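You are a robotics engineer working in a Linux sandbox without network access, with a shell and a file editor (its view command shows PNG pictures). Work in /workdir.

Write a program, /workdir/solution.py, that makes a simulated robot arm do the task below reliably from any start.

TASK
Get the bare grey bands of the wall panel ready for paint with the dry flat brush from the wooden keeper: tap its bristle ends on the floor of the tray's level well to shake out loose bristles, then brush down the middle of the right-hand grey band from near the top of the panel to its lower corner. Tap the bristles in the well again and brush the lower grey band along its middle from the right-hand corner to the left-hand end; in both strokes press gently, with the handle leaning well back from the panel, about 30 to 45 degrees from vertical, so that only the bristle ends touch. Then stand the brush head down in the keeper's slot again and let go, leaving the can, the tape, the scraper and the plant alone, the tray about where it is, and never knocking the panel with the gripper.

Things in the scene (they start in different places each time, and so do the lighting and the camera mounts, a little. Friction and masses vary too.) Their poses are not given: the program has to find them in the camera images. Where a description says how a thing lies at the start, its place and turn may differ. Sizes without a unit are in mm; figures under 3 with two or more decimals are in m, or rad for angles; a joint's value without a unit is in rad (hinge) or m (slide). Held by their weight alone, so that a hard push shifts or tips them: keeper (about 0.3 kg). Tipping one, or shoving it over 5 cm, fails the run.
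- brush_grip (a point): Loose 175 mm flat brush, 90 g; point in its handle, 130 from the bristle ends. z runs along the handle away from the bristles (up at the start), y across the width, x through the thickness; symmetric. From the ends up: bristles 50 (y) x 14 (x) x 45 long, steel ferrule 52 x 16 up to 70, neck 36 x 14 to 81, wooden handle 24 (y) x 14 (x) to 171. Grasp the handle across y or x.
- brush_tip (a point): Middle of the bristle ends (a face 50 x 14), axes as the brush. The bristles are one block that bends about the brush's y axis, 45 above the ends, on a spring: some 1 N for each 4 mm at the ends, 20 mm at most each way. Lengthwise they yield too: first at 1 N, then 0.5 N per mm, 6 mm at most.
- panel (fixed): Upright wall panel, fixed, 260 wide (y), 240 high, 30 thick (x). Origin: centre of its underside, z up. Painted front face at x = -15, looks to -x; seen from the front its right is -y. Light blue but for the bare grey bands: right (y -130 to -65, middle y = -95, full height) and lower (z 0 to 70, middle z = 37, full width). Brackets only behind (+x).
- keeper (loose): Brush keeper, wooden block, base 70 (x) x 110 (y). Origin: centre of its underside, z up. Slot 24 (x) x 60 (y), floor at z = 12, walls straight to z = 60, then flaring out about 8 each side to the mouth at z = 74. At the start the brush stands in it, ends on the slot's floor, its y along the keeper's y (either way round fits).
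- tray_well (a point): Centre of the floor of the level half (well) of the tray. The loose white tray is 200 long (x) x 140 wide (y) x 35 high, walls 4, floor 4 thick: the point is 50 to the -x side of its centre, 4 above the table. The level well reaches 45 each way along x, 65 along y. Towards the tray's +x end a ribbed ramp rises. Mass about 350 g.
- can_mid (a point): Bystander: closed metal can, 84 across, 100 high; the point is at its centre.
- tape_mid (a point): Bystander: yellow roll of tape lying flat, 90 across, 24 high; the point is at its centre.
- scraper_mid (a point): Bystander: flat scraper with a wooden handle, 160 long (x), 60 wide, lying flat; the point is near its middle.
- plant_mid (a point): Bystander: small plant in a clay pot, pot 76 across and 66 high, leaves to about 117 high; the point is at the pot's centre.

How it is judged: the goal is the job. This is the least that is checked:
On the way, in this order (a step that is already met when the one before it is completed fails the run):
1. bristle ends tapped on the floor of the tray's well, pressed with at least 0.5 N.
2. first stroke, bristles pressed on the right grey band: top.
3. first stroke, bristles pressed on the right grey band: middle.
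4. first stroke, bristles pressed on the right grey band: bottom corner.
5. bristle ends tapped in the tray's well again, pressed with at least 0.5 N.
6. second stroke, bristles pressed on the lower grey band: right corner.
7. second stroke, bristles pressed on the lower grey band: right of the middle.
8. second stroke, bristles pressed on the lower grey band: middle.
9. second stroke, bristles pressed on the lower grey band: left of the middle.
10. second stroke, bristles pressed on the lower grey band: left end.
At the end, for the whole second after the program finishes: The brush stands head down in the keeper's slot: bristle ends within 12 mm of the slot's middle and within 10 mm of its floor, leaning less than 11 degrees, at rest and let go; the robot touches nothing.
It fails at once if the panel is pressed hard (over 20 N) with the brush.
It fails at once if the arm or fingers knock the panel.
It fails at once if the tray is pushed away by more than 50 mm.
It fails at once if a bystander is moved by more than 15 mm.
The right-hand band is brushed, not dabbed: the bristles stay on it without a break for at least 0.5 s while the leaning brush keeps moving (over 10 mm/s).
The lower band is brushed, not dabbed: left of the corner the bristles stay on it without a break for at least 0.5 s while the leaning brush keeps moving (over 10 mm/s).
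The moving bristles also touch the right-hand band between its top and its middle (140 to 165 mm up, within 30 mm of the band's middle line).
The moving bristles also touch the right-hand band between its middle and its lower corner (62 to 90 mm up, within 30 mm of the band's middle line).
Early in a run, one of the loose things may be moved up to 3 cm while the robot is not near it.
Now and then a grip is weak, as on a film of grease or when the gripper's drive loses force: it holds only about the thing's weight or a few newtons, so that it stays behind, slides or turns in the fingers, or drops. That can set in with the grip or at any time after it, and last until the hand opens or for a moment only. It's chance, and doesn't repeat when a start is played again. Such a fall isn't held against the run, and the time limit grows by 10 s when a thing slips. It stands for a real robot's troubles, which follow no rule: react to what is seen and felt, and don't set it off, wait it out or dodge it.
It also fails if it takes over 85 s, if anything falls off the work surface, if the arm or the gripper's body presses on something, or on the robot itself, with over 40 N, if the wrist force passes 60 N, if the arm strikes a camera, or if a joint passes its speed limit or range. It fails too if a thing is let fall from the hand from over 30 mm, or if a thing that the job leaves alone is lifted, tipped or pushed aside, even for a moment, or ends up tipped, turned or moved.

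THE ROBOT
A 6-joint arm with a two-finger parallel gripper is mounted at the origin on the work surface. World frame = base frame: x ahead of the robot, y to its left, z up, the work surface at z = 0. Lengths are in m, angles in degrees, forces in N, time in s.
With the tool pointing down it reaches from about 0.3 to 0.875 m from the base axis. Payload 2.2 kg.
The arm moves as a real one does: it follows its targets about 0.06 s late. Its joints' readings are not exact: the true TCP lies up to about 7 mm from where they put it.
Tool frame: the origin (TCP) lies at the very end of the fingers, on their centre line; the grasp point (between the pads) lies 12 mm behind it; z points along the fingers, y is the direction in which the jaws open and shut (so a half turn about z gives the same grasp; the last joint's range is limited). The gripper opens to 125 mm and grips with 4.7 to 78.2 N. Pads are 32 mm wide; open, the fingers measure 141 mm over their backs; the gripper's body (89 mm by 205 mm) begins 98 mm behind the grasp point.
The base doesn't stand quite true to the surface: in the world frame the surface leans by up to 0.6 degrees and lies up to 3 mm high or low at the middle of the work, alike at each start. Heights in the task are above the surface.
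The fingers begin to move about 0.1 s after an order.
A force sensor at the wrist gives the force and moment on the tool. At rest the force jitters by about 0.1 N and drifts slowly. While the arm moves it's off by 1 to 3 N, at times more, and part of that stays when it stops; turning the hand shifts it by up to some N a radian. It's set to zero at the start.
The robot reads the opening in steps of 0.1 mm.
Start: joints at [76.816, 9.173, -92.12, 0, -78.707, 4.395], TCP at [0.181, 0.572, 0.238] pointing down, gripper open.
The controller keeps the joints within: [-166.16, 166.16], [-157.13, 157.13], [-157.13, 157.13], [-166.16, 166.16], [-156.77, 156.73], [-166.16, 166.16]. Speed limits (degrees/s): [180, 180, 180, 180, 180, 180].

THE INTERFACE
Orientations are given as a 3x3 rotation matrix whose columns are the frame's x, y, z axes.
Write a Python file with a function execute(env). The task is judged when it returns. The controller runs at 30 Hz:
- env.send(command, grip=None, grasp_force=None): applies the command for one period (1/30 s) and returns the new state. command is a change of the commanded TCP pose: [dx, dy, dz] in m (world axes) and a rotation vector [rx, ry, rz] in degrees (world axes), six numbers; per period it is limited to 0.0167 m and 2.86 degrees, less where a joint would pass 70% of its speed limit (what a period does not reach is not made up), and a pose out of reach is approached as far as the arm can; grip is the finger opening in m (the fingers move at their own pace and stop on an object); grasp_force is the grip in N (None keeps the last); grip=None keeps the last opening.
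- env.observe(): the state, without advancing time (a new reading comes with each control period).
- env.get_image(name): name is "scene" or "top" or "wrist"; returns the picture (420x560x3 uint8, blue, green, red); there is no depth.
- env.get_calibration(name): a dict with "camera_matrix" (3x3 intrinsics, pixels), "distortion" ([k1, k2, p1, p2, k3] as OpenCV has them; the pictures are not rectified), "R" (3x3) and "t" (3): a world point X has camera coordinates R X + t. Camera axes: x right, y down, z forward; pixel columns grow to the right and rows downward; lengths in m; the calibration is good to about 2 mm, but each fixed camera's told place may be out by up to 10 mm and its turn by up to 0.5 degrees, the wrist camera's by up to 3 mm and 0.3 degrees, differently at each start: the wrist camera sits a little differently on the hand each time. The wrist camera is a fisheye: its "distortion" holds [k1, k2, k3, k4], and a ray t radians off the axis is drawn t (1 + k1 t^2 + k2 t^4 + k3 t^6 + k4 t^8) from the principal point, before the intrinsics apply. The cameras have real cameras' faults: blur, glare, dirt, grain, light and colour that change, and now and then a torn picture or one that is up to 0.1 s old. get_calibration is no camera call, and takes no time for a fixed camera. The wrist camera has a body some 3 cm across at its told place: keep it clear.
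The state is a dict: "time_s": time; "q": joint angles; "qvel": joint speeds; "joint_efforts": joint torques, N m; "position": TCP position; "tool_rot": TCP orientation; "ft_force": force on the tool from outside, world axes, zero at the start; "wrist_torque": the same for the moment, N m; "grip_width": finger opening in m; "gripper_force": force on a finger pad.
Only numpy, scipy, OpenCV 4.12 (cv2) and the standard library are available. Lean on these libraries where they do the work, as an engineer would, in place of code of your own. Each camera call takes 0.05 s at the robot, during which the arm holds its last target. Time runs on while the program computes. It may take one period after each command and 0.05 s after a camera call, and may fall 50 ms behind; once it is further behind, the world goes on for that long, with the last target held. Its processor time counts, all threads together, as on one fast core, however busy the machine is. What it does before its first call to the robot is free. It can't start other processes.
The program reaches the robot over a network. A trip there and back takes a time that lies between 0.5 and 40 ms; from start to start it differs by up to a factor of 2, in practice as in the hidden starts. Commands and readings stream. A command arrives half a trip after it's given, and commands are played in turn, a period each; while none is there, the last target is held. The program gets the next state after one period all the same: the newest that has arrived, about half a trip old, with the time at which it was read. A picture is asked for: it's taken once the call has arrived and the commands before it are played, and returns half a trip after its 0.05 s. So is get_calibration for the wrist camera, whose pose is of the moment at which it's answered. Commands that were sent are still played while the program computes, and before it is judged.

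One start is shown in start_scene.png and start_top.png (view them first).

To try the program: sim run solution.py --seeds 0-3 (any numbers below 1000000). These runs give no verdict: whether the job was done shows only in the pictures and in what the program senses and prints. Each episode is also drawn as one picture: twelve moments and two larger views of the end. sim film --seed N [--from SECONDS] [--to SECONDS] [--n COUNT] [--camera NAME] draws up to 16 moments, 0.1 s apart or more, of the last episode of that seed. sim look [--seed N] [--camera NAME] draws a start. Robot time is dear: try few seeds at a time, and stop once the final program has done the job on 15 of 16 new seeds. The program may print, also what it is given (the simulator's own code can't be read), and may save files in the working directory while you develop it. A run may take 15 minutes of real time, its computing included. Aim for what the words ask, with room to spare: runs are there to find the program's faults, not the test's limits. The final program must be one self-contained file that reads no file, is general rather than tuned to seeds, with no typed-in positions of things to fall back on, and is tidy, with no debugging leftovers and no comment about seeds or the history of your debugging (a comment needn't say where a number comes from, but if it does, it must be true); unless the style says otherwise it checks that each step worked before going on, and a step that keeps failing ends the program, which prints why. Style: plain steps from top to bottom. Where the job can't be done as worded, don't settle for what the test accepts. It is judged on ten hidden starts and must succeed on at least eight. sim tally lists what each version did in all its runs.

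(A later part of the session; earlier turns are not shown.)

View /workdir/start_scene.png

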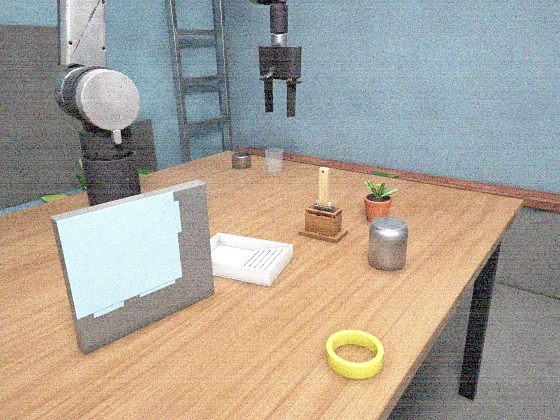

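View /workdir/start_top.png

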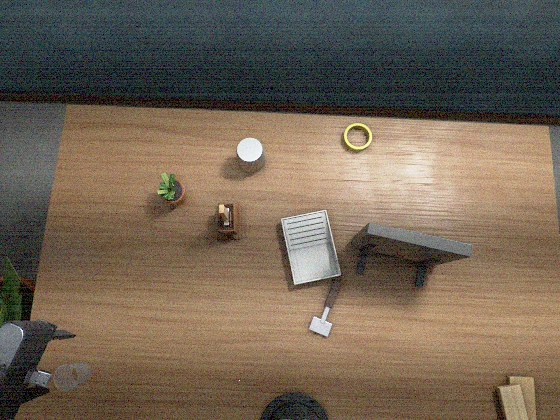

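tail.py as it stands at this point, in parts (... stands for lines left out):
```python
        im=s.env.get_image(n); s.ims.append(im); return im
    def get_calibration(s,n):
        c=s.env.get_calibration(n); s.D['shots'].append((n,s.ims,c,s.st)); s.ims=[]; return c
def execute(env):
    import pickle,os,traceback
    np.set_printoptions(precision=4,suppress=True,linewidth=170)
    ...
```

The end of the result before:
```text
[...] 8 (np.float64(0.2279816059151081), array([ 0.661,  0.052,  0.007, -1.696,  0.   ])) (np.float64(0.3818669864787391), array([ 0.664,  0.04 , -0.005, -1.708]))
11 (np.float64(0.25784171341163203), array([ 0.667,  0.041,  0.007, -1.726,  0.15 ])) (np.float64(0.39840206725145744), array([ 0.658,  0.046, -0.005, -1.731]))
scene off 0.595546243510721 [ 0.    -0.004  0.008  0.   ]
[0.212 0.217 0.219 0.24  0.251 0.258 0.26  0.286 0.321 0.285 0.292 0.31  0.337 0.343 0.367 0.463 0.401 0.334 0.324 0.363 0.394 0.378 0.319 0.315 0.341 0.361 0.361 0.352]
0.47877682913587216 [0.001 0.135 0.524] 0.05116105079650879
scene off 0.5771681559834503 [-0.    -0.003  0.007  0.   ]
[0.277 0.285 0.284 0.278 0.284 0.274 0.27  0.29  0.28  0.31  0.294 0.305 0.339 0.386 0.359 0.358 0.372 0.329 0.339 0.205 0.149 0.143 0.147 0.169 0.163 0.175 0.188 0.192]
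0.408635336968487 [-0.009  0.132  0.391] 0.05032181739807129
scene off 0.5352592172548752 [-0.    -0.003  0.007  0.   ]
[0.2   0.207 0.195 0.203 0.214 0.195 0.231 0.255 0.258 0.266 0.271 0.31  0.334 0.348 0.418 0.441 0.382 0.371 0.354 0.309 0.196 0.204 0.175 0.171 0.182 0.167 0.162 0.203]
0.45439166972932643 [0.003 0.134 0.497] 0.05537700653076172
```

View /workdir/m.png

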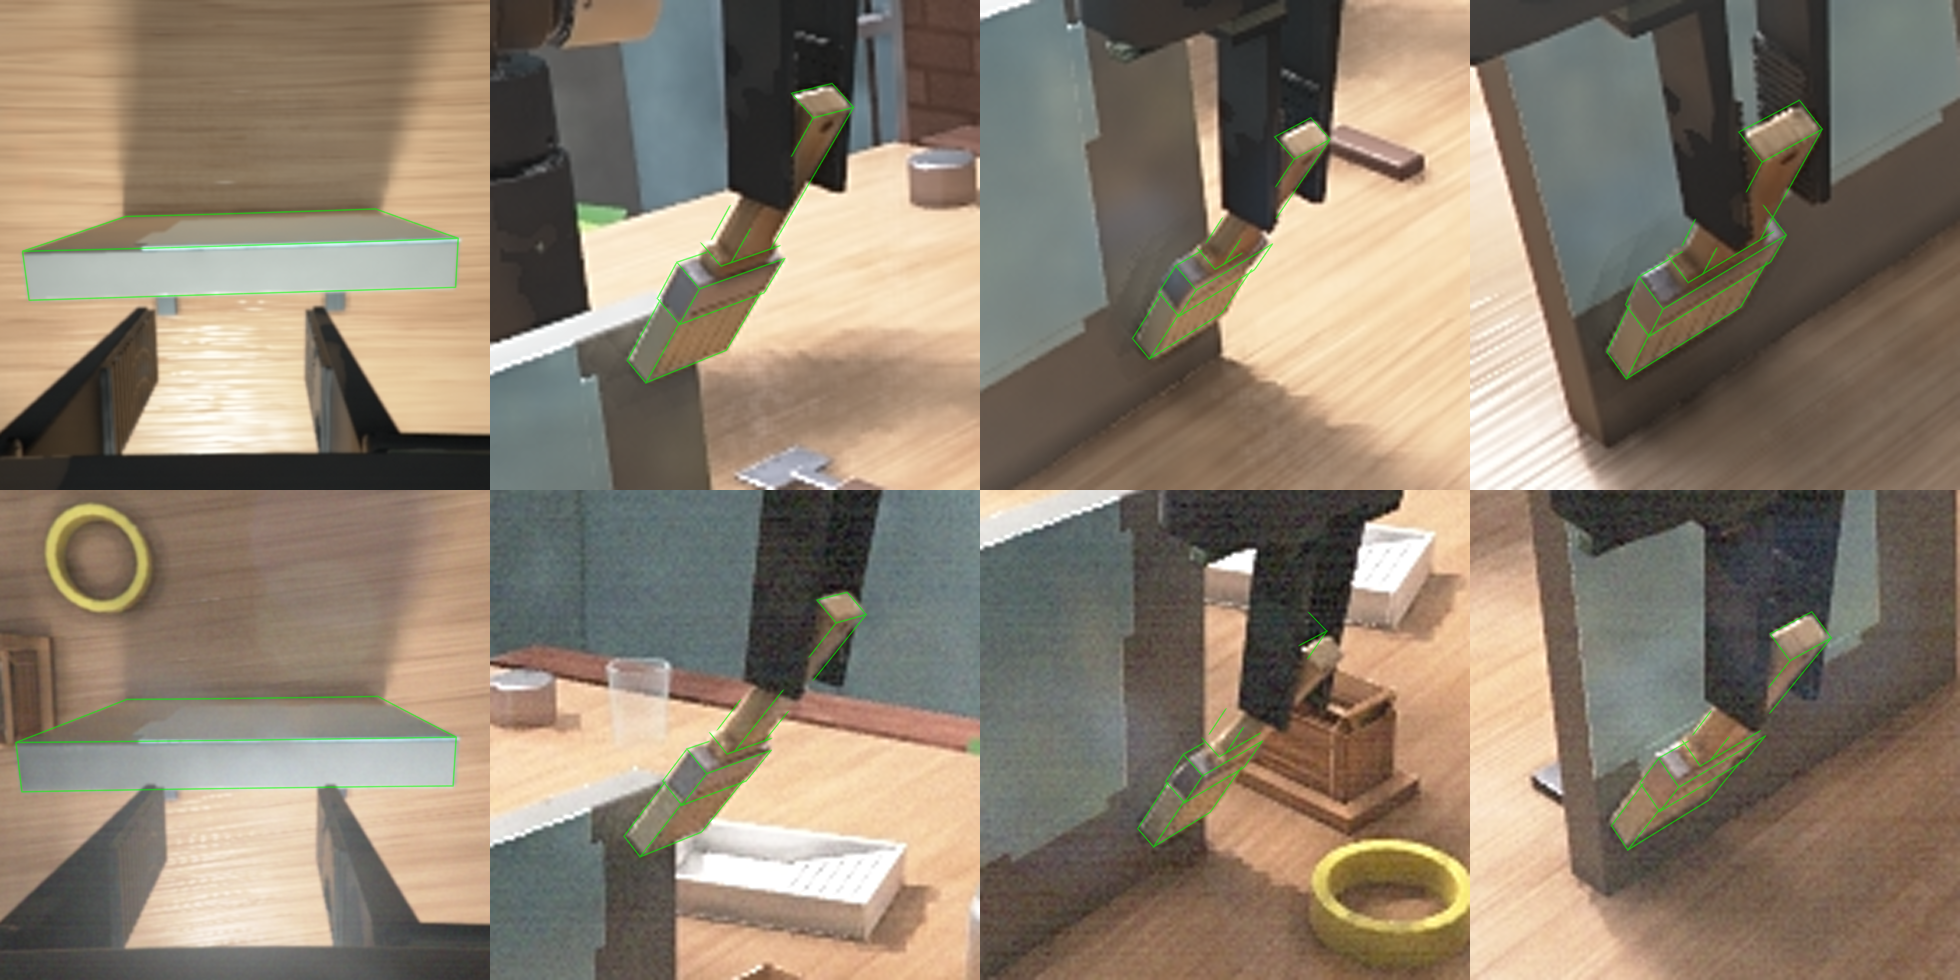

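```bash
cd /workdir; cat > solution.py <<'E'
"""Dust the two bare bands of a wall panel with a flat brush, and put the brush back in its keeper.

Things are found by fitting wire models to the edges in the pictures: roughly with the top camera,
then closely with the wrist camera. The brush is held at a slant to the fingers, so that the hand is
nearly upright when the brush leans on the panel. Contact is felt with the wrist sensor. A brush that
has slipped or fallen is stood in the keeper and gripped afresh, and the tap and stroke are repeated.

Lengths are in m and angles in rad, except in the models of things, which are in mm.
"""
from types import SimpleNamespace

import cv2
import numpy as np
from scipy import ndimage
from scipy.spatial.transform import Rotation

cv2.setNumThreads(1)

MM = 1e-3
GRIP_FORCE = 60.0
OPENING = 0.06
GRIP_HEIGHT = 0.130                 # from the bristle ends to the grasp point
SLANT = np.radians(30)              # of the brush in the hand
LEAN = np.radians(38)               # of the brush on the panel, from vertical
PRESS = 1.6                         # N, on the panel
STROKE_SPEED = 0.07
STAND_OFF = 0.032                   # of the bristle ends from the panel before and after a stroke
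WELL_FLOOR, SLOT_FLOOR = 0.004, 0.012
# From and to, as (to the right of the panel's middle, height).
STROKES = {"right-hand band": ((0.095, 0.219), (0.095, 0.035)),
           "lower band": ((0.098, 0.037), (-0.102, 0.037))}


class Failed(Exception):
    """The job cannot go on."""


class Slipped(Exception):
    """The brush is no longer where it was in the hand."""


# ---------------------------------------------------------------- models of the things
# A pose is (x, y, z, yaw) or (x, y, z, yaw, lean).

def frames(yaw, lean=0.0):
    """Rotation(s) that lean the z axis towards +x and then turn about the vertical."""
    yaw, lean = np.broadcast_arrays(yaw, lean)
    c, s, cl, sl = np.cos(yaw), np.sin(yaw), np.cos(lean), np.sin(lean)
    return np.stack([c * cl, -s, c * sl, s * cl, c, s * sl, -sl, 0 * c, cl], -1).reshape(yaw.shape + (3, 3))


def wrap(angle, period=2 * np.pi):
    return (angle + period / 2) % period - period / 2


def spot(pose, x, y, height):
    """The point at (x, y) in a thing's frame and at a height above the table."""
    return np.r_[pose[:2], 0] + frames(pose[3]) @ [x, y, height]


def box(x, y, z):
    """Lower and upper corner, from sizes in mm: each a (from, to) pair or a width about zero."""
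    return np.array([v if np.ndim(v) else (-v / 2, v / 2) for v in (x, y, z)], float).T * MM


def ring(x, y, z):
    """The four sides of a level rectangle."""
    (x0, y0, h), (x1, y1, _) = box(x, y, (z, z))
    corners = [(x0, y0, h), (x1, y0, h), (x1, y1, h), (x0, y1, h)]
    return [(corners[i - 1], corners[i]) for i in range(4)]


def posts(x, y, z):
    """The four upright edges of a box."""
    return [(a[0], b[0]) for a, b in zip(ring(x, y, z[0]), ring(x, y, z[1]))]


def cage(x, y, z):
    return ring(x, y, z[0]) + ring(x, y, z[1]) + posts(x, y, z)


def make_model(edges, solids, piece=np.inf):
    """A thing as a camera sees it: edges cut into short pieces, and the boxes that can hide them."""
    pieces = []
    for a, b in np.array(edges):
        cuts = np.linspace(a, b, max(1, round(np.linalg.norm(b - a) / (piece * MM))) + 1)
        pieces += zip(cuts[:-1], cuts[1:])
    return SimpleNamespace(pieces=np.array(pieces, np.float32), solids=np.array(solids))


def raised(model, height):
    return make_model(model.pieces + [0, 0, height], model.solids + [0, 0, height])


# The panel's x axis is taken to point out of its painted face, so that its right is +y.
PANEL = make_model(cage(30, 260, (0, 240)), [box(30, 260, (0, 240))], 45)
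TRAY = make_model(ring(200, 140, 35) + ring(192, 132, 35) + ring(200, 140, 0), [box(200, 140, (0, 34))], 45)
KEEPER = make_model(ring(70, 110, 0) + ring(70, 110, 12) + posts(44, 80, (12, 60)) + ring(46, 82, 74) + ring(40, 76, 74),
                    [box(70, 110, (0, 12)), box(44, 80, (12, 73))], 25)
BRUSH = make_model(ring(14, 50, 0) + posts(14, 50, (0, 45)) + cage(16, 52, (45, 70)) + ring(14, 36, 81)
                   + posts(14, 24, (81, 171)) + ring(14, 24, 171),
                   [box(14, 50, (0, 45)), box(16, 52, (45, 70)), box(14, 36, (70, 81)), box(14, 24, (81, 171))], 20)
HALF_BRUSH = 0.085
CENTRED_BRUSH = raised(BRUSH, -HALF_BRUSH)
FULL_KEEPER = make_model([*KEEPER.pieces, *raised(BRUSH, SLOT_FLOOR).pieces],
                         [*KEEPER.solids, *raised(BRUSH, SLOT_FLOOR).solids])


def placed(pose, solids):
    """Boxes set down in the world: (rotation, origin, boxes)."""
    return frames(pose[3]), pose[:3], solids


# ---------------------------------------------------------------- fitting models to pictures

def hidden(points, eye, solids):
    """Which points lie behind one of the boxes as seen from the eye, all in the boxes' frame."""
    out = np.zeros(len(points), bool)
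    ray = eye - points + 1e-9
    for low, high in solids:
        a, b = (low + 0.3 * MM - points) / ray, (high - 0.3 * MM - points) / ray
        out |= np.maximum(np.minimum(a, b).max(1), 0) < np.minimum(np.maximum(a, b).min(1), 1)
    return out


class View:
    """A picture with its calibration, and the placed boxes that stand in the camera's way."""

    def __init__(self, image, calibration, fisheye, blocks):
        self.K, self.k, self.R, self.t = (np.array(calibration[key], np.float32)
                                          for key in ("camera_matrix", "distortion", "R", "t"))
        self.eye = -self.R.T @ self.t
        self.fisheye, self.blocks, self.slopes = fisheye, blocks, {}
        image = image.astype(np.float32)
        self.log = np.log(cv2.GaussianBlur(image, (0, 0), 0.6) + 0.15 * image.mean() + 1)

    def project(self, points):
        """Pixel columns and rows (OpenCV's own projection is too slow for this many points)."""
        p = (points.reshape(-1, 3).astype(np.float32) @ self.R.T + self.t).T
        x, y = p[:2] / np.maximum(p[2], 1e-3)
        r2, k = x * x + y * y + 1e-12, self.k
        if self.fisheye:
            r = np.sqrt(r2)
            a = np.arctan(r)
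            a2 = np.minimum(a * a, 0.64)
            gain = a / r * (1 + a2 * (k[0] + a2 * (k[1] + a2 * (k[2] + a2 * k[3]))))
            u, v = x * gain, y * gain
        else:
            gain = 1 + r2 * (k[0] + r2 * (k[1] + r2 * k[4]))
            u = x * gain + 2 * k[2] * x * y + k[3] * (r2 + 2 * x * x)
            v = y * gain + 2 * k[3] * x * y + k[2] * (r2 + 2 * y * y)
        shape = points.shape[:-1]
        return (u * self.K[0, 0] + self.K[0, 2]).reshape(shape), (v * self.K[1, 1] + self.K[1, 2]).reshape(shape)

    def colour(self, pose, xs, ys, zs):
        """Log colours on a grid of points in a thing's frame, one row for each x."""
        points = np.stack(np.meshgrid(xs, ys, zs, indexing="ij"), -1).reshape(len(xs), -1, 3)
        pixels = self.project(points @ frames(pose[3]).T + pose[:3])
        return cv2.remap(self.log, *pixels, cv2.INTER_LINEAR, borderMode=cv2.BORDER_REPLICATE)

    def slope(self, blur):
        """Gradients of brightness and of two colour differences, which count more: shadows hardly change them."""
        if blur not in self.slopes:
            mix = np.array([[1 / 3, 1 / 3, 1 / 3], [1.5, 0, -1.5], [0, 3, -3]], np.float32)
            smooth = cv2.GaussianBlur(cv2.transform(self.log, mix), (0, 0), blur)
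            self.slopes[blur] = [cv2.Sobel(smooth, -1, d, 1 - d, scale=(blur + 1) / 8) for d in (1, 0)]
        return self.slopes[blur]

    def sees(self, model, rot, place):
        """Which of the model's pieces are in plain view."""
        middles = model.pieces.mean(1)
        seen = ~hidden(middles, (self.eye - place) @ rot, model.solids)
        middles = middles @ rot.T + place
        for turn, origin, solids in self.blocks:
            seen &= ~hidden((middles - origin) @ turn, (self.eye - origin) @ turn, solids)
        u, v = self.project(middles)
        return seen & (u > 2) & (u < self.log.shape[1] - 3) & (v > 2) & (v < self.log.shape[0] - 3)

    def edge_contrast(self, pieces, rots, places, blur):
        """For each pose, the weighted sum of the contrast (0 to 1) across the pieces, and the sum of the weights."""
        u, v = self.project(pieces.reshape(-1, 3) @ rots.astype(np.float32).transpose(0, 2, 1)
                            + places[:, None].astype(np.float32))
        u0, v0, du, dv = u[:, ::2], v[:, ::2], u[:, 1::2] - u[:, ::2], v[:, 1::2] - v[:, ::2]
        length = np.hypot(du, dv) + 1e-6
        samples = (0.15, 0.38, 0.62, 0.85)
        gx, gy = (sum(cv2.remap(g, u0 + f * du, v0 + f * dv, cv2.INTER_LINEAR) for f in samples)
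                  for g in self.slope(blur))
        across, along = gx * dv[..., None] - gy * du[..., None], gx * du[..., None] + gy * dv[..., None]
        across, along = (np.sqrt(np.einsum("ijk,ijk->ij", g, g)) for g in (across, along))
        contrast = np.maximum(across - 0.7 * along, 0) / (length * len(samples))
        weight = np.minimum(length, 12)
        return (weight * contrast / (contrast + 0.12)).sum(1), weight.sum(1)


def in_world(poses):
    return frames(*poses.T[3:]), poses[:, :3]


def support(model, views, poses, blur, locate=in_world):
    """Mean edge contrast for each of some nearby poses; what is in view is judged at the middle one."""
    rots, places = locate(poses)
    total, weight = np.zeros(len(poses)), 30.0
    for view in views:
        seen = view.sees(model, rots[len(poses) // 2], places[len(poses) // 2])
        if seen.any():
            contrast, weights = view.edge_contrast(model.pieces[seen], rots, places, blur)
            total, weight = total + contrast, weight + weights
    return total / weight


def grid(centre, steps, counts):
    """All poses up to `counts` steps to either side of the centre."""
    axes = [c + s * np.arange(-n, n + 1) if s else [c] for c, s, n in np.broadcast(centre, steps, counts)]
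    return np.stack(np.meshgrid(*axes, indexing="ij"), -1).reshape(-1, len(axes))


def best(fits):
    """Of some (support, pose) pairs, the one with most support."""
    return max(fits, key=lambda fit: fit[0])


def polish(model, views, pose, steps, locate=in_world):
    """Climb to the nearest best fit with ever finer steps. Returns (support, pose)."""
    for level, blur in enumerate((1.5, 0.7, 0.7, 0.7)):
        for _ in range(4):
            poses = grid(pose, np.array(steps) / 2 ** level, 1)
            scores = support(model, views, poses, blur, locate)
            if scores.max() <= scores[len(poses) // 2]:
                break
            pose = poses[scores.argmax()]
    return scores.max(), pose


def search(model, views, guesses, reach, step, blur=1.5, fine=(0, 0.04)):
    """Best fit within `reach` of the guesses; `fine` gives the polishing steps for z and the angles."""
    starts = []
    for guess in guesses:
        poses = grid(guess, [step, step] + [0] * len(fine), round(reach / step))
        starts.append(best(zip(support(model, views, poses, blur), poses)))
    starts.sort(key=lambda start: -start[0])
    return best(polish(model, views, pose, [step / 2, step / 2, *fine]) for _, pose in starts[:2])


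def turned(pose, degrees):
    return [np.r_[pose[:3], pose[3] + turn, pose[4:]] for turn in np.radians(degrees)]


def blobs(view, height, cue, size, count):
    """Poses within reach at which a rectangle (mm) at this height stands out most in a colour cue."""
    cell = 6 * MM
    xs, ys = np.arange(0.1, 1.0, cell), np.arange(-0.75, 0.75, cell)
    plan = cue(view.colour(np.zeros(4), xs, ys, [height])).astype(np.float32)
    half = int(max(size) * MM / 2 / cell) + 10
    offsets = np.dstack(np.mgrid[-half:half + 1, -half:half + 1]) * cell
    yaws, maps = np.radians(np.arange(0, 180, 10)), []
    for yaw in yaws:
        beyond = (np.abs(offsets @ frames(yaw)[:2, :2]) - np.array(size) * MM / 2).max(-1)
        inner, outer = beyond < 0, (beyond > 0) & (beyond < 0.03)
        maps.append(cv2.filter2D(plan, -1, (inner / inner.sum() - outer / outer.sum()).astype(np.float32)))
    strength, turn = np.max(maps, 0), np.argmax(maps, 0)
    x, y = np.meshgrid(xs, ys, indexing="ij")
    strength[(np.hypot(x, y) > 0.88) | (x < 0.25)] = -np.inf
    found = []
    for _ in range(count):
        peak = np.unravel_index(strength.argmax(), strength.shape)
        found.append(np.array([x[peak], y[peak], 0, yaws[turn[peak]]]))
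        strength[np.hypot(x - x[peak], y - y[peak]) < 0.07] = -np.inf
    return found


def blueness(plan):
    return plan[..., 0] - plan[..., 2]


def whiteness(plan):
    return plan[..., 0]


def greenness(plan):
    return 2 * plan[..., 1] - plan[..., 0] - plan[..., 2] + np.minimum(plan[..., 1] - plan[..., 2], 0.2)


def woodwork(plan):
    """Fine dark detail among wood colours, away from any larger patch of another colour."""
    plan = cv2.GaussianBlur(plan, (0, 0), 0.6)
    small = cv2.resize(plan, None, fx=0.25, fy=0.25, interpolation=cv2.INTER_AREA)
    change = plan - cv2.resize(ndimage.median_filter(small, (11, 11, 1)), plan.shape[1::-1])
    red, light = change[..., 2] - change[..., 1], change.mean(-1)
    foreign = ndimage.binary_erosion(red < -0.08, np.ones((5, 5)))
    detail = cv2.morphologyEx(light, cv2.MORPH_BLACKHAT, np.ones((7, 7)))
    return np.minimum(detail, 0.5) * (red > -0.04) * ~ndimage.binary_dilation(foreign, iterations=6)


# ---------------------------------------------------------------- the arm
# The hand frame has its origin at the TCP, z back along the fingers and x towards the wrist camera.
# A hold says how the brush sits in it: (offset across the handle, height of the grasp point, slant).

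RATE = 30
FLIP = np.diag([1.0, -1.0, -1.0])
TCP = np.zeros(3)
GRASP = np.array([0, 0, 0.012])
SENSOR = np.array([0, 0, 0.23])
JOINT_RANGE = np.radians([166.16, 157.13, 157.13, 166.16, 156.73, 166.16])
JOINT_AXES = np.array([(0, 0, 1), (0, 1, 0), (0, -1, 0), (0, 0, 1), (0, -1, 0), (0, 0, 1)], float)
LINKS = np.array([(0, 0.0159, 0.3396), (0, 0, 0.4041), (0, 0, 0), (0, -0.0618, 0.5444), (0, 0, 0), (0, 0, 0.3934)])


def solve_joints(pose, q=None):
    """Joint angles for a hand pose by Newton steps; None near a joint's limit, a straight elbow or a straight wrist."""
    if q is None:
        bearing = np.arctan2(pose[1], pose[0])
        q = np.array([bearing, 0.3, -1.5, 0, -1.3, bearing - pose[3]])
    goal = frames(*pose[3:]) @ np.diag([-1.0, 1.0, -1.0])
    for _ in range(15):
        rot, at, axes, origins = np.eye(3), np.zeros(3), [], []
        for turn, axis, link in zip(Rotation.from_rotvec(JOINT_AXES * q[:, None]).as_matrix(), JOINT_AXES, LINKS):
            axes.append(rot @ axis)
            origins.append(at)
            rot = rot @ turn
            at = at + rot @ link
        error = np.r_[pose[:3] - at, cv2.Rodrigues(goal @ rot.T)[0].ravel()]
        if np.abs(error).max() < 1e-3:
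            return q if q[2] < -0.3 and q[4] < -0.2 and (np.abs(q) < JOINT_RANGE - 0.07).all() else None
        jacobian = np.hstack([np.cross(axes, at - np.array(origins)), axes]).T
        step = np.linalg.lstsq(jacobian, error, rcond=None)[0]
        q = q + step / max(1, np.abs(step).max() / 0.4)
    return None


def fingers(opening):
    half = opening / MM / 2
    return [box(32, (half, half + 10), (0, 110)), box(32, (-half - 10, -half), (0, 110))]


def fill(solids):
    """Points throughout some boxes, at most 25 mm apart."""
    return np.vstack([grid((low + high) / 2, (high - low) / 2 / n, n)
                      for low, high in solids for n in [np.ceil((high - low) / 0.05)]])


# Fingers, body, camera and wrist.
HAND_POINTS = fill(fingers(OPENING) + [box(89, 205, (110, 200)), box((50, 95), 70, (180, 230)), box(110, 110, (200, 400))])
BRUSH_POINTS = fill(BRUSH.solids)


def tip_of(hold):
    """The bristle ends in the hand frame."""
    return GRASP + frames(0.0, hold[2]) @ [hold[0], 0, -hold[1]]


def hand_for(pose, point):
    """The hand pose that brings a point of the hand frame to the place given in `pose`."""
    return np.r_[pose[:3] - frames(*pose[3:]) @ point, pose[3:]]


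class Arm:
    def __init__(self, env):
        self.env, self.state = env, env.observe()
        self.grip, self.hold = OPENING, None
        self.wrenches = [np.zeros(6)]
        self.pose = np.zeros(5)
        self.sync()

    def sync(self):
        """At rest: take the measured pose for the commanded one."""
        self.sent = self.state["position"], self.state["tool_rot"]
        hand = self.state["tool_rot"] @ FLIP
        yaw = self.pose[3] + wrap(np.arctan2(-hand[0, 1], hand[1, 1]) - self.pose[3])
        self.pose = np.r_[self.state["position"], yaw, np.arctan2(-hand[2, 0], hand[2, 2])]

    def step(self, pose):
        """Command a hand pose for one period."""
        place, rot = pose[:3].copy(), frames(*pose[3:]) @ FLIP
        turn = Rotation.from_matrix(rot @ self.sent[1].T).as_rotvec(degrees=True)
        self.state = self.env.send(np.r_[place - self.sent[0], turn], self.grip, GRIP_FORCE)
        self.sent, self.pose = (place, rot), pose.copy()
        self.wrenches.append(np.r_[self.state["ft_force"], self.state["wrist_torque"]])
        if self.hold is not None and self.state["grip_width"] < 0.012:
            self.hold = None
            raise Slipped("the brush has left the hand")

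    def wait(self, seconds):
        for _ in range(round(seconds * RATE)):
            self.step(self.pose)

    def settle(self):
        self.wait(0.3)
        self.sync()

    def wrench(self, periods):
        return np.mean(self.wrenches[-periods:], 0)

    def where(self, point):
        """The commanded pose, given for a point of the hand."""
        return hand_for(self.pose, -point)

    def path(self, stops, point, speed, blend):
        """Hand poses, one a period, that carry a point of the hand through the stops with rounded corners."""
        stops = np.array([self.where(point), *stops])
        legs = np.diff(stops, axis=0)
        lengths = np.maximum(np.linalg.norm(legs[:, :3], axis=1), 0.3 * np.linalg.norm(legs[:, 3:], axis=1))
        times = np.r_[0, np.cumsum(lengths / speed + 1e-6)]
        window = np.hanning(round(blend * RATE) + 2)[1:-1]
        ticks = np.arange(2 - len(window), times[-1] * RATE + len(window)) / RATE
        axes = [np.convolve(np.interp(ticks, times, axis), window / window.sum(), "valid") for axis in stops.T]
        return [hand_for(pose, point) for pose in np.transpose(axes)]

    def joint_speed(self, path):
        """The greatest joint speed along a path; None if the arm cannot follow it."""
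        q, fastest = np.radians(self.state["q"]), 0.0
        for pose in path[::-3][::-1]:
            last, q = q, solve_joints(pose, q)
            if q is None:
                return None
            fastest = max(fastest, np.abs(q - last).max() * RATE / 3)
        return fastest

    def follow(self, path):
        start = self.wrench(3)
        for pose in path:
            self.step(pose)
            if np.linalg.norm((self.wrench(2) - start)[:3]) > 18:
                raise Failed("the arm has met something in its way")

    def move(self, goal, point=TCP, speed=0.15):
        """A short straight move."""
        self.follow(self.path([goal], point, speed, 0.35))

    def lower(self, distance, speed, force, rest):
        """Go straight down until the force from below has grown by `force`. Returns whether it did."""
        for _ in range(int(distance / speed * RATE)):
            self.step(self.pose - [0, 0, speed / RATE, 0, 0])
            if self.wrench(3)[2] - rest[2] > force:
                return True
        return False

    def open(self):
        self.grip, self.hold = OPENING, None
        self.wait(0.45)

    def view(self, camera, *blocks, pictures=3):
        """A view from the median of some pictures, which takes out grain and a torn one."""
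        image = np.median([self.env.get_image(camera) for _ in range(pictures)], 0)
        hand = fingers(self.state["grip_width"]) + [box(38, 205, (108, 200))]
        return View(image, self.env.get_calibration(camera), camera == "wrist",
                    [(self.state["tool_rot"] @ FLIP, self.state["position"], hand), *blocks])


# ---------------------------------------------------------------- getting about

MARGIN = 0.018


def clearance(poses, obstacles, hold=None):
    """The least distance from the hand, and the brush if it is held, to some placed boxes."""
    points = HAND_POINTS
    if hold is not None:
        points = np.vstack([points, BRUSH_POINTS @ frames(0.0, hold[2]).T + tip_of(hold)])
    rots, places = in_world(np.array(poses))
    points = (points @ rots.transpose(0, 2, 1) + places[:, None]).reshape(-1, 3)
    gaps = []
    for turn, origin, solids in obstacles:
        local = (points - origin) @ turn
        gaps += [np.linalg.norm(local - np.clip(local, low, high), axis=1).min() for low, high in solids]
    return min(gaps)


def panel_block(site):
    return placed(site.panel * [1, 1, 0, 1], PANEL.solids)


def ease(arm, poses, obstacles):
    """How well the hand can take these poses: 1 with room and joint travel to spare, 0 or less if it cannot."""
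    joints = [solve_joints(pose) for pose in poses]
    if any(q is None for q in joints):
        return -1.0
    spare = min(min((JOINT_RANGE - np.abs(q)).min() / 0.35, -q[4] / 0.6, -q[2] / 0.6) for q in joints)
    return min(1.0, spare, (clearance(poses, obstacles, arm.hold) - MARGIN) / 0.025)


def choose(arm, options, poses_for, obstacles, purpose):
    """The easiest of some options, with a slight preference for the earlier ones."""
    rated = [(ease(arm, poses_for(option), obstacles), option) for option in options]
    usable = [(rating - 0.3 * i / len(rated), option) for i, (rating, option) in enumerate(rated) if rating > 0]
    if not usable:
        raise Failed(f"there is no clear pose within reach to {purpose}")
    return best(usable)[1]


def both_ways(arm, yaw):
    """A direction and its opposite, the one nearer to the hand's present yaw first."""
    return sorted([wrap(yaw), wrap(yaw + np.pi)], key=lambda y: abs(y - arm.pose[3]))


def travel(arm, site, goal, point=TCP):
    """Up, across and down to the goal: above the loose things, and round or over the panel."""
    start, goal = arm.where(point), np.array(goal)
    low, speed = (0.24, 0.42) if arm.hold is None else (0.155, 0.36)
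    corner = np.r_[spot(site.panel, 0.06, 0.21, 0.0), (start[3:] + goal[3:]) / 2]
    panel = [panel_block(site)]
    needed = min(MARGIN, clearance([arm.pose], panel, arm.hold) - 2 * MM)
    for height, via in ((low, []), (low, [corner]), (0.30, []), (0.30, [corner])):
        stops = [np.r_[stop[:2], max(stop[2], height), stop[3:]] for stop in (start, *via, goal)] + [goal]
        path = arm.path(stops, point, speed, 0.5)
        fastest = arm.joint_speed(path) if clearance(path[::2], panel, arm.hold) >= needed else None
        if fastest is not None:
            arm.follow(arm.path(stops, point, speed / max(1, fastest / 1.9), 0.5))
            arm.settle()
            return
    raise Failed("there is no clear way to the next pose")


# ---------------------------------------------------------------- finding the things

def survey(arm):
    """Rough poses from the fixed cameras."""
    site = SimpleNamespace(home=arm.pose, top=arm.view("top"), scene=arm.view("scene"))
    score, panel = best(search(PANEL, [site.top], turned(guess, (-8, 0, 8)), 0.048, 0.008)
                        for guess in blobs(site.top, 0.24, blueness, (30, 260), 3))
    if score < 0.3:
        raise Failed("the panel is not to be seen")
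    site.panel = max(turned(panel, (0, 180)), key=lambda pose: paint_contrast(site.scene, pose))
    site.panel[3] = wrap(site.panel[3])
    score, tray = best(search(TRAY, [site.top], turned(guess, (-8, 0, 8)), 0.018, 0.006)
                       for guess in blobs(site.top, 0.03, whiteness, (200, 140), 2))
    if score < 0.3:
        raise Failed("the tray is not to be seen")
    site.tray = max(turned(tray, (0, 180)), key=lambda pose: ribbing(site.top, pose))
    fits = [search(FULL_KEEPER, [site.top], turned(guess, range(0, 180, 15)), 0.02, 0.005, blur=1.0)
            for guess in blobs(site.top, 0.04, woodwork, (70, 100), 7)]
    site.keeper_guesses = [pose for _, pose in sorted(fits, key=lambda fit: -fit[0])]
    return site


def paint_contrast(view, panel):
    """Positive if the panel's front is this way round: it shows the camera blue above grey, or the other face is plain."""
    side = np.sign((view.eye - panel[:3]) @ frames(panel[3])[:, 0])
    paint, band = (blueness(view.colour(panel, [side * 0.015], np.linspace(-0.04, 0.04, 9), zs)).mean()
                   for zs in (np.linspace(0.12, 0.2, 9), [0.03, 0.04]))
    return side * (paint - band - 0.06)


def ribbing(view, tray):
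    """How striped the +x half of the tray is."""
    profile = view.colour(tray, np.arange(8, 85, 4) * MM, np.arange(-40, 41, 4) * MM, [0.02]).mean((1, 2))
    return np.median(np.abs(np.diff(profile, 2)))


def measure_panel(arm, site):
    """Look down on the panel, and note where the scene camera takes it to be, to correct that camera's place."""
    travel(arm, site, [*spot(site.panel, 0.01, 0, 0.34), site.panel[3], 0])
    for _ in range(3):
        score, panel = search(PANEL, [arm.view("wrist")], turned(site.panel, (-4, -2, 0, 2, 4)), 0.028, 0.004,
                              fine=(0.004, 0.015))
        if score > 0.25:
            break
    else:
        raise Failed("the wrist camera does not find the panel")
    site.panel = panel * [1, 1, 0, 1]
    heights = [site.panel + [0, 0, z, 0] for z in (-0.012, 0, 0.012)]
    site.scene_error = (search(PANEL, [site.scene], heights, 0.028, 0.004, fine=(0.004, 0))[1] - site.panel)[:3]


def find_keeper(arm, site):
    """Look at the likely places in turn until the wrist camera sees the keeper with the brush in it."""
    for guess in site.keeper_guesses[:4]:
        yaw = grasp_yaw(arm, site, guess, SLANT, strict=False)
        travel(arm, site, [*guess[:2], 0.30, yaw, 0])
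        view = arm.view("wrist", panel_block(site))
        near = [g for g in site.keeper_guesses if np.linalg.norm(g[:2] - guess[:2]) < 0.2]
        score, site.keeper = best(search(FULL_KEEPER, [view], turned(g, range(0, 180, 12)), 0.05, 0.005, blur=2.0)
                                  for g in near)
        if score > 0.27:
            return
    raise Failed("the keeper with the brush is not to be found")


def grasp_yaw(arm, site, keeper, slant, strict=True):
    """The hand's yaw for working at the keeper with the brush upright."""
    def poses_for(yaw):
        return [hand_for(np.r_[keeper[:2], SLOT_FLOOR + GRIP_HEIGHT + lift, yaw, -slant], GRASP) for lift in (0, 0.15)]

    try:
        return choose(arm, both_ways(arm, keeper[3]), poses_for, [panel_block(site)], "work at the keeper")
    except Failed:
        if strict:
            raise
        return np.arctan2(keeper[1], keeper[0])


def see_standing_brush(arm, site):
    """Look into the keeper from just above the handle. Returns the brush's pose, or None if it is not there."""
    yaw = grasp_yaw(arm, site, site.keeper, SLANT)
    travel(arm, site, [*site.keeper[:2], 0.24, yaw, 0])
    view = arm.view("wrist", panel_block(site))
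    _, keeper = search(FULL_KEEPER, [view], turned(np.r_[site.keeper[:3], yaw], (-8, -4, 0, 4, 8)), 0.036, 0.003)
    view.blocks.append(placed(keeper, KEEPER.solids))
    guesses = [np.r_[keeper[:2], SLOT_FLOOR, keeper[3], lean] for lean in np.radians(np.arange(-10, 11, 2))]
    score, brush = search(BRUSH, [view], guesses, 0.008, 0.002, fine=(0.002, 0.03, 0.015))
    if score < 0.3:
        return None
    view.blocks[-1] = frames(*brush[3:]), brush[:3], BRUSH.solids
    site.keeper = polish(KEEPER, [view], np.r_[keeper[:2], brush[2] - SLOT_FLOOR, keeper[3]], [0.002, 0.002, 0, 0.02])[1]
    return brush


def measure_hold(arm, site):
    """Show the brush to the scene camera, beside the panel, and update the hold if the brush has moved."""
    travel(arm, site, [*spot(site.panel, 0.06, 0.22, 0.37), site.panel[3], np.clip(-arm.hold[2], -SLANT, SLANT)])
    view = arm.view("scene", panel_block(site))
    hand, origin = arm.state["tool_rot"] @ FLIP, arm.state["position"] + site.scene_error

    def in_hand(holds):
        rots = frames(0.0, holds[:, 2])
        tips = GRASP + rots[:, :, 0] * holds[:, :1] - rots[:, :, 2] * holds[:, 1:2]
        return hand @ rots, origin + tips @ hand.T

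    def fit(centre, counts, slants):
        starts = [best(zip(support(BRUSH, [view], holds, 1.0, in_hand), holds))
                  for holds in (grid([*centre, slant], [0.003, 0.003, 0], counts) for slant in slants)]
        starts.sort(key=lambda start: -start[0])
        return best(polish(BRUSH, [view], hold, [0.002, 0.002, 0.02], in_hand) for _, hold in starts[:3])

    old_score, _ = fit(arm.hold[:2], (2, 3, 0), [arm.hold[2]])
    score, hold = fit((0, 0.135), (6, 13, 0), np.radians(np.arange(-75, 80, 2.5)))
    print('hold', old_score, _, score, hold, arm.hold) #DBG
    if score > 1.08 * old_score:
        arm.hold = hold


# ---------------------------------------------------------------- handling the brush

def close_on_handle(arm, hold):
    arm.grip = 0.0
    arm.wait(0.55)
    if not 0.019 < arm.state["grip_width"] < 0.03:
        arm.open()
        raise Slipped("the fingers have missed the handle")
    arm.hold = np.array(hold)


def take_brush(arm, site, brush):
    """Grip the standing brush across its width, at a slant, and draw it out of the keeper."""
    place = brush[:3] + frames(*brush[3:])[:, 2] * GRIP_HEIGHT
    grasp = np.r_[place[:2], SLOT_FLOOR + GRIP_HEIGHT, brush[3], brush[4] - SLANT]
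    arm.follow(arm.path([grasp + [0, 0, 0.08, 0, 0], grasp + [0, 0, 0.04, 0, 0]], GRASP, 0.3, 0.4))
    arm.move(grasp, GRASP, 0.1)
    arm.wait(0.1)
    close_on_handle(arm, (0, GRIP_HEIGHT, SLANT))
    arm.move(grasp + [0, 0, 0.075, 0, 0], GRASP)


def tap(arm, site):
    """Tap the bristle ends on the floor of the well."""
    tip, tilt = tip_of(arm.hold), -arm.hold[2]

    def above_well(yaw, height):
        return np.r_[spot(site.tray, -0.05, 0, height), yaw, tilt]

    yaws = wrap(site.tray[3], np.pi) + np.radians([0, 25, -25, 50, -50, 75, -75])
    yaw = choose(arm, yaws, lambda y: [hand_for(above_well(y, h), tip) for h in (0, 0.16)], [panel_block(site)],
                 "tap in the well")
    travel(arm, site, above_well(yaw, 0.155), tip)
    for _ in range(3):
        score, tray = search(TRAY, [arm.view("wrist", panel_block(site))], turned(site.tray, range(-15, 16, 5)), 0.05, 0.005)
        print('tray', score, tray, site.tray) #DBG
        if score > 0.3:
            break
    else:
        raise Failed("the wrist camera does not find the tray")
    site.tray = tray
    travel(arm, site, above_well(yaw, 0.045), tip)
    rest = arm.wrench(4)
    touched = arm.lower(0.027, 0.045, 3.0, rest) or arm.lower(0.028, 0.02, 1.6, rest)
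    arm.wait(0.2)
    force, error = arm.wrench(3)[2] - rest[2], arm.where(tip)[2] - (WELL_FLOOR - 0.004)
    print('tap', arm.state['time_s'], touched, force, error) #DBG
    arm.move(above_well(yaw, 0.05), tip)
    if not touched or force < 1.0 or abs(error) > 0.012:
        raise Slipped("the bristles did not meet the well's floor where they should")


def stroke(arm, site, start, end):
    """Bring the leaning brush to the panel and draw it along a band, keeping the pressure light and even."""
    tip, angles = tip_of(arm.hold), [site.panel[3], LEAN - arm.hold[2]]
    face = 0.015 + 0.007 * np.cos(LEAN)     # of the tip's middle when the bristles' edge touches
    axes = frames(site.panel[3])
    lever = (frames(*angles) @ (SENSOR - tip))[2]

    def at(gap, place):
        return np.r_[spot(site.panel, face + gap, *place), angles]

    def pressure():
        """The moment about the panel's width shows the push on the bristles more clearly than the force does."""
        return (rest - arm.wrench(2))[3:] @ axes[:, 1] / lever

    travel(arm, site, at(STAND_OFF, start), tip)
    arm.wait(0.1)
    rest, gap, fault = arm.wrench(4), STAND_OFF, None
    while pressure() < 0.6 and gap > -0.016:
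        gap -= (0.035 if gap > 0.012 else 0.018) / RATE
        arm.step(hand_for(at(gap, start), tip))
    first_gap, felt = gap, []
    if abs(gap + 0.003) > 0.012:
        fault = "the bristles did not meet the panel where they should"
    else:
        count = np.linalg.norm(np.subtract(end, start)) / STROKE_SPEED * RATE
        progress = np.convolve(np.clip(np.arange(-14, count + 10) / count, 0, 1), np.ones(7) / 7, "valid")
        for share in progress:
            felt.append(pressure())
            gap += np.clip(0.006 * (felt[-1] - PRESS), -0.01, 0.03) / RATE
            arm.step(hand_for(at(gap, np.add(start, share * np.subtract(end, start))), tip))
            if max(felt[-2:]) < 0.5 or felt[-1] > 6 or not -0.02 < gap > first_gap - 0.013:
                fault = "the bristles did not stay on the band"
                break
    print('stroke', arm.state['time_s'], first_gap, gap, np.round(felt[::6], 1), fault) #DBG
    here = arm.where(tip)
    arm.move(here + np.r_[axes[:, 0] * (STAND_OFF - gap), 0, 0], tip, 0.1)
    if fault:
        raise Slipped(fault)


def stand_brush(arm, site):
    """Stand the held brush in the keeper's slot and let go."""
    for _ in range(3):
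        measure_hold(arm, site)
        yaw = grasp_yaw(arm, site, site.keeper, arm.hold[2])
        site.keeper[3] = yaw
        recheck_keeper(arm, site)
        tip = tip_of(arm.hold)
        above = np.r_[site.keeper[:2], 0.10, site.keeper[3], -arm.hold[2]]
        travel(arm, site, above, tip)
        rest = arm.wrench(4)
        if not arm.lower(0.074, 0.06, 5.0, rest):
            arm.lower(0.032, 0.02, 1.5, rest)
        height = arm.where(tip)[2]
        print('stand', arm.state['time_s'], height, arm.wrench(3) - rest) #DBG
        if height < SLOT_FLOOR + 0.012:
            arm.move(arm.pose + [0, 0, 0.002, 0, 0])
            arm.open()
            arm.move(arm.pose + [0, 0, 0.07, 0, 0], speed=0.25)
            return
        arm.move(above, tip)
    raise Failed("the brush does not go into the keeper's slot")


def recheck_keeper(arm, site):
    """Look past the held brush at the keeper, in case it has been moved."""
    tilt = np.clip(-arm.hold[2], -SLANT, 0)
    travel(arm, site, [*spot(site.keeper, 0.12 * tilt / SLANT - 0.04 * (1 + tilt / SLANT), 0, 0.30), site.keeper[3], tilt])
    view = arm.view("wrist", panel_block(site))
    score, keeper = search(KEEPER, [view], turned(site.keeper, range(-15, 16, 5)), 0.04, 0.004)
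    old_score, _ = polish(KEEPER, [view], site.keeper, [0.0015, 0.0015, 0, 0.01])
    print('recheck', score, old_score, keeper, site.keeper) #DBG
    if score > max(0.25, 1.15 * old_score):
        site.keeper = keeper


def find_fallen_brush(arm, site):
    """Take the arm out of the way, see what has changed on the table, and look there with the wrist camera."""
    travel(arm, site, site.home)
    fits = []
    for camera, before in (("top", site.top), ("scene", site.scene)):
        change = arm.view(camera, panel_block(site))
        change.log -= before.log
        change.log -= cv2.resize(ndimage.median_filter(change.log[::10, ::10], (9, 9, 1)), change.log.shape[1::-1])
        for guess in blobs(change, 0.015, lambda plan: np.minimum(np.abs(plan).max(-1), 0.3), (170, 40), 4):
            fits.append(search(CENTRED_BRUSH, [change], lying(guess, (-20, -10, 0, 10, 20), (90, 70)), 0.042, 0.007,
                               fine=(0, 0.05, 0)))
    fits.sort(key=lambda fit: -fit[0])
    print('fallen', fits) #DBG
    for _, guess in fits[:3]:
        views, yaw = [], np.arctan2(guess[1], guess[0])
        for side in (-0.05, 0.05):
            travel(arm, site, [*spot(np.r_[guess[:3], yaw], -0.02, side, 0.29), yaw, 0])
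            views.append(arm.view("wrist", panel_block(site)))
        score, brush = search(CENTRED_BRUSH, views, lying(guess, range(-18, 19, 6), (90, 75, 60, 105)), 0.032, 0.004,
                              blur=2.0, fine=(0.005, 0.04, 0.06))
        print('fallen wrist', score, brush) #DBG
        if score > 0.28:
            return brush
    raise Failed("the fallen brush is not to be found")


def lying(guess, turns, leans):
    """Poses of the brush's middle near a guess, either way round, with its lower end on the table."""
    return [np.r_[guess[:2], 0.008 + HALF_BRUSH * abs(np.cos(lean)), guess[3] + turn + way, lean]
            for turn in np.radians(turns) for way in (0, np.pi) for lean in np.radians(leans)]


def tall_things(site):
    """The panel, the keeper, and boxes round whatever looks like the can or the plant."""
    can = [pose for pose in blobs(site.top, 0.1, blueness, (70, 70), 10)
           if all(np.linalg.norm(pose[:2] - other[:2]) > 0.17 for other in (site.tray, site.panel))]
    others = can[:1] + blobs(site.top, 0.09, lambda plan: plan[..., 1] - plan[..., 2] - 0.3 * blueness(plan), (60, 60), 1)
    return [panel_block(site), placed(site.keeper, KEEPER.solids)] + [placed(p, [box(90, 90, (0, 115))]) for p in others]


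def pick_up(arm, site, brush):
    """Grip the fallen brush by its handle, with the hand tilted towards the handle's end, and lift it."""
    axis = frames(*brush[3:])[:, 2]

    def grasp_for(option):
        height, tilt, way = option
        place = brush[:3] + axis * (height - HALF_BRUSH)
        lowest = 0.016 * np.sin(tilt) + 0.012 * np.cos(tilt) + 0.002
        slide = max(0, lowest - place[2]) / np.cos(tilt)
        angles = [wrap(brush[3] + (way < 0) * np.pi), way * tilt]
        return np.r_[place + frames(*angles)[:, 2] * slide, angles]

    options = [(height, max(0, brush[4] - slant), way) for height in (GRIP_HEIGHT, 0.15, 0.105)
               for slant in np.radians((50, 60, 40, 70)) for way in (1, -1)]
    option = choose(arm, options, lambda o: [hand_for(grasp_for(o) + [0, 0, lift, 0, 0], GRASP) for lift in (0, 0.08, 0.22)],
                    tall_things(site), "pick up the fallen brush")
    grasp = grasp_for(option)
    travel(arm, site, grasp + [0, 0, 0.04, 0, 0], GRASP)
    rest = arm.wrench(4)
    if arm.lower(0.025, 0.05, 4.0, rest) or arm.lower(0.021, 0.02, 3.0, rest):
        arm.move(arm.pose + [0, 0, 0.003, 0, 0])
    slant = option[2] * brush[4] - grasp[4]
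    tip = (brush[:3] - axis * HALF_BRUSH - arm.where(GRASP)[:3]) @ frames(grasp[3], grasp[4] + slant)
    print('pick', option, grasp, arm.where(GRASP), tip, slant) #DBG
    close_on_handle(arm, (tip[0], -tip[2], slant))
    arm.move(arm.pose + [0, 0, 0.08, 0, 0])


def return_brush(arm, site):
    """Get the brush to stand in the keeper, from the hand or from wherever it has fallen. Returns its pose there."""
    for _ in range(5):
        try:
            if arm.hold is not None:
                stand_brush(arm, site)
            elif arm.grip == 0:
                arm.open()
            if np.linalg.norm(arm.pose[:2] - site.keeper[:2]) < 0.15:
                brush = see_standing_brush(arm, site)
                if brush is not None:
                    return brush
            pick_up(arm, site, find_fallen_brush(arm, site))
        except Slipped as slip:
            print(f"Putting the brush back: {slip}.")
    raise Failed("the brush keeps getting away")


# ---------------------------------------------------------------- the job

def do_job(arm):
    site = survey(arm)
    measure_panel(arm, site)
    find_keeper(arm, site)
    brush = return_brush(arm, site)
    for band, (start, end) in STROKES.items():
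        for _ in range(4):
            try:
                if arm.hold is None:
                    take_brush(arm, site, brush)
                tap(arm, site)
                stroke(arm, site, start, end)
                break
            except Slipped as slip:
                print(f"Starting the {band} again: {slip}.")
                brush = return_brush(arm, site)
        else:
            raise Failed(f"the {band} could not be brushed in four tries")
    brush = return_brush(arm, site)
    offset = np.linalg.norm(brush[:2] - site.keeper[:2])
    print(f"Done: the brush stands {offset / MM:.0f} mm from the slot's middle and leans {abs(np.degrees(brush[4])):.0f} degrees.")


def execute(env):
    try:
        do_job(Arm(env))
    except Failed as reason:
        print(f"Stopped: {reason}.")
E
cat > mk.py <<'E'
# builds dev.py = solution.py + logging wrapper (+ optional injected fault, for testing recovery)
import sys
s=open('solution.py').read().replace('def execute(env):','def execute_(env):')
s+='''
FAULT=%s
_search=search
def search(model,views,*a,**k):
    r=_search(model,views,*a,**k)
    if views[0].fisheye: print('   fit',[n for n,m in globals().items() if m is model][0],'%%.2f'%%r[0],r[1])
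    return r
'''%(sys.argv[1] if len(sys.argv)>1 else None)+open('tail.py').read()
open('dev.py','w').write(s)
E
cat > dbg.py <<'E'
import numpy as np,cv2,pickle
from solution import *
np.set_printoptions(precision=3,suppress=True,linewidth=170)
on_table=in_world
def draw(im,v,m,pose,col,s=1,place=in_world,off=(0,0)):
    r,p=place(np.array([pose])); r,p=r[0],p[0]
    P=m.pieces[v.sees(m,r,p)]@r.T+p
    u,w=v.project(P)
    for a,b in zip(u,w): cv2.line(im,*[(int(((a[k]-off[0]+.5)*s-.5)*16),int(((b[k]-off[1]+.5)*s-.5)*16)) for k in (0,1)],col,1,cv2.LINE_AA,4)
def fixed(i):
    S=pickle.load(open(f'fix/s{i}.pkl','rb'))
    ims=[np.median([s[1] for s in S if s[0]==n],0).astype(np.uint8) for n in ('scene','top')]
    return ims,[View(im,S[k][2],False,[]) for k,im in enumerate(ims)]
def sheet(ims,n,f='m.png'):
    ims=ims+[ims[0]*0]*(-len(ims)%n)
    cv2.imwrite(f,np.vstack([np.hstack(ims[i:i+n]) for i in range(0,len(ims),n)]))
def load(k):
    D=pickle.load(open(f'data/{k}.pkl','rb')); V=[]
    for n,ims,c,s in D['shots']:
        if not ims: continue
        im=np.median(ims,0).astype(np.uint8)
        v=View(im,c,n=='wrist',[(s['tool_rot']@FLIP,s['position'],fingers(s['grip_width'])+[box(38,205,(108,200))])]); v.im=im; v.s=s; v.n=n; V.append(v)
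    return D,V
E
python3 mk.py; time sim run dev.py --seeds 0,3,13
```

```text
seed 0: ran (51.95 s, 2.73 s of it while the program computed)
  peaks (forces smoothed over 0.04 s; joint_speed as a share of its limit): {'wrist_N': 3.72, 'joint_speed': 0.61}
  printed:
       fit PANEL 0.55 [ 0.6353 -0.1685 -0.008   0.1194]
       fit FULL_KEEPER 0.45 [0.5462 0.167  0.     1.4213]
       fit FULL_KEEPER 0.21 [0.4072 0.0489 0.     6.3855]
       fit FULL_KEEPER 0.11 [ 0.5729 -0.0667  0.      6.2605]
       fit FULL_KEEPER 0.45 [0.5462 0.1683 0.     1.4161]
       fit BRUSH 0.54 [ 0.5462  0.1678  0.003   1.4198 -0.0112]
       fit TRAY 0.55 [0.509  0.3246 0.     0.2963]
    tray 0.551683946089311 [0.509  0.3246 0.     0.2963] [0.5215 0.3274 0.     0.2791]
    tap 17.3 True 2.483432306662937 0.0004542889982710463
    stroke 24.8333 0.0002000000000000055 0.0003550899703261496 [0.8 1.4 1.6 1.7 1.9 1.7 1.6 1.7 1.6 1.6 1.6 1.6 1.6 1.6 1.6 1.6 1.7] None
       fit TRAY 0.55 [0.5087 0.3249 0.     0.2941]
    tray 0.5540938418135684 [0.5087 0.3249 0.     0.2941] [0.509  0.3246 0.     0.2963]
    tap 30.8583 True 2.7772804550781607 -0.00031240169834330367
    stroke 38.925 0.0002000000000000055 -0.0025644406607826416 [0.8 1.5 1.6 1.7 1.6 1.6 1.5 1.5 1.4 1.4 1.5 1.5 1.5 1.4 1.5 1.4 1.5 1.6] None
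    hold 0.3818535641258708 [0.0018 0.1232 0.5011] 0.3819929022900534 [0.0018 0.1235 0.4972] [0.     0.13   0.5236]
       fit KEEPER 0.46 [ 0.5469  0.1706 -0.009   1.4111]
    recheck 0.4572774615562777 0.4572606090381899 [ 0.5469  0.1706 -0.009   1.4111] [ 0.5462  0.1651 -0.009   1.4111]
    stand 47.6667 0.009263673057558944 [-0.2747 -0.1272  1.6724  0.1514  0.0889  0.0467]
       fit FULL_KEEPER 0.47 [ 0.5458  0.1649 -0.009   1.4111]
       fit BRUSH 0.53 [ 0.5456  0.1655  0.001   1.4223 -0.0112]
    Done: the brush stands 1 mm from the slot's middle and leans 1 degrees.
    log 0.0643
seed 3: ran (50.35 s, 2.69 s of it while the program computed)
  peaks (forces smoothed over 0.04 s; joint_speed as a share of its limit): {'wrist_N': 3.86, 'joint_speed': 0.61}
  printed:
       fit PANEL 0.59 [ 0.6083 -0.273  -0.005  -0.0011]
       fit FULL_KEEPER 0.45 [0.4034 0.2617 0.     1.109 ]
       fit FULL_KEEPER 0.47 [0.4042 0.2639 0.     1.1138]
       fit BRUSH 0.59 [ 0.4041  0.2632  0.003   1.1251 -0.0143]
       fit TRAY 0.60 [0.6229 0.0535 0.     6.099 ]
    tray 0.5973732721237909 [0.6229 0.0535 0.     6.099 ] [0.6273 0.0454 0.     6.094 ]
    tap 17.3 True 2.296678850798407 0.0006013918923457456
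    stroke 24.3 0.0008000000000000055 0.0008987355310598245 [0.7 1.4 1.6 1.7 1.9 1.7 1.6 1.6 1.6 1.6 1.7 1.6 1.6 1.6 1.6 1.6 1.8] None
       fit TRAY 0.60 [0.6232 0.0538 0.     6.1013]
    tray 0.6022293221237313 [0.6232 0.0538 0.     6.1013] [0.6229 0.0535 0.     6.099 ]
    tap 29.7167 True 2.639348935873125 0.00012093354347050833
    stroke 37.25 0.0008000000000000055 -0.0008040712734217826 [0.7 1.4 1.6 1.6 1.7 1.6 1.5 1.5 1.6 1.5 1.5 1.5 1.5 1.5 1.5 1.6 1.5 1.7] None
    hold 0.5566258749072129 [0.0033 0.1237 0.5211] 0.5566258749072129 [0.0033 0.1237 0.5211] [0.     0.13   0.5236]
       fit KEEPER 0.53 [ 0.4039  0.2662 -0.009   1.1115]
    recheck 0.5310344510559981 0.531067903862433 [ 0.4039  0.2662 -0.009   1.1115] [ 0.4017  0.2604 -0.009   1.1138]
    stand 45.8917 0.009445045580474418 [-0.1122 -0.2143  1.7539  0.1384  0.0391  0.039 ]
       fit FULL_KEEPER 0.48 [ 0.4011  0.2606 -0.009   1.1088]
       fit BRUSH 0.59 [ 0.4011  0.2614  0.0033  1.1126 -0.0162]
    Done: the brush stands 1 mm from the slot's middle and leans 1 degrees.
    log 0.0593
seed 13: ran (52.07 s, 2.24 s of it while the program computed)
  peaks (forces smoothed over 0.04 s; joint_speed as a share of its limit): {'wrist_N': 4.0, 'joint_speed': 0.64}
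  printed:
       fit PANEL 0.58 [ 0.654  -0.221  -0.008  -0.1106]
       fit FULL_KEEPER 0.43 [0.548  0.0717 0.     1.5676]
       fit FULL_KEEPER 0.22 [0.3973 0.0299 0.     1.4933]
       fit FULL_KEEPER 0.17 [ 0.5615 -0.0077  0.     -0.005 ]
       fit FULL_KEEPER 0.43 [ 0.5488  0.0717  0.     -1.589 ]
       fit BRUSH 0.50 [ 0.5506  0.0824  0.0225 -1.6077  0.1921]
       fit TRAY 0.58 [0.5503 0.2398 0.     0.0946]
    tray 0.5826480749881628 [0.5503 0.2398 0.     0.0946] [0.5609 0.2498 0.     0.0796]
    tap 16.2833 True 2.5421139541953193 0.002631362864351394
    stroke 24.55 -0.008199999999999994 -0.00970443669160247 [0.7 1.2 1.4 1.4 1.6 1.6 1.6 1.6 1.6 1.5 1.6 1.6 1.6 1.6 1.6 1.6 1.7] None
       fit TRAY 0.58 [0.5503 0.2404 0.     0.0896]
    tray 0.5805371912514291 [0.5503 0.2404 0.     0.0896] [0.5503 0.2398 0.     0.0946]
    tap 30.525 True 2.725326829934156 0.0017281529079895969
    stroke 39.0583 -0.008199999999999994 -0.01220642966534367 [0.6 1.1 1.3 1.4 1.4 1.4 1.4 1.4 1.5 1.5 1.4 1.5 1.5 1.5 1.5 1.5 1.5 1.5] None
    hold 0.37022862507298765 [0.0023 0.1258 0.4686] 0.47144561454885425 [-0.0118  0.1253  0.3216] [0.     0.13   0.5236]
       fit KEEPER 0.39 [ 0.546   0.0719  0.0105 -1.5788]
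    recheck 0.3933441552276572 0.3934952128138607 [ 0.546   0.0719  0.0105 -1.5788] [ 0.5468  0.0712  0.0105 -1.5915]
    stand 47.75 0.0142682167357783 [-0.1596  0.158   1.8055 -0.0298  0.0658 -0.0064]
       fit FULL_KEEPER 0.42 [ 0.5462  0.0714  0.0105 -1.5915]
       fit BRUSH 0.53 [ 0.5476  0.0841  0.027  -1.6027  0.1734]
    Done: the brush stands 14 mm from the slot's middle and leans 10 degrees.
    log 0.0717
seed 0 drawn, picture: /workdir/pics/film_20_0.png
seed 3 drawn, picture: /workdir/pics/film_20_3.png
seed 13 drawn, picture: /workdir/pics/film_20_13.png
3 run

real	1m52.591s
user	0m0.035s
sys	0m0.020s
```

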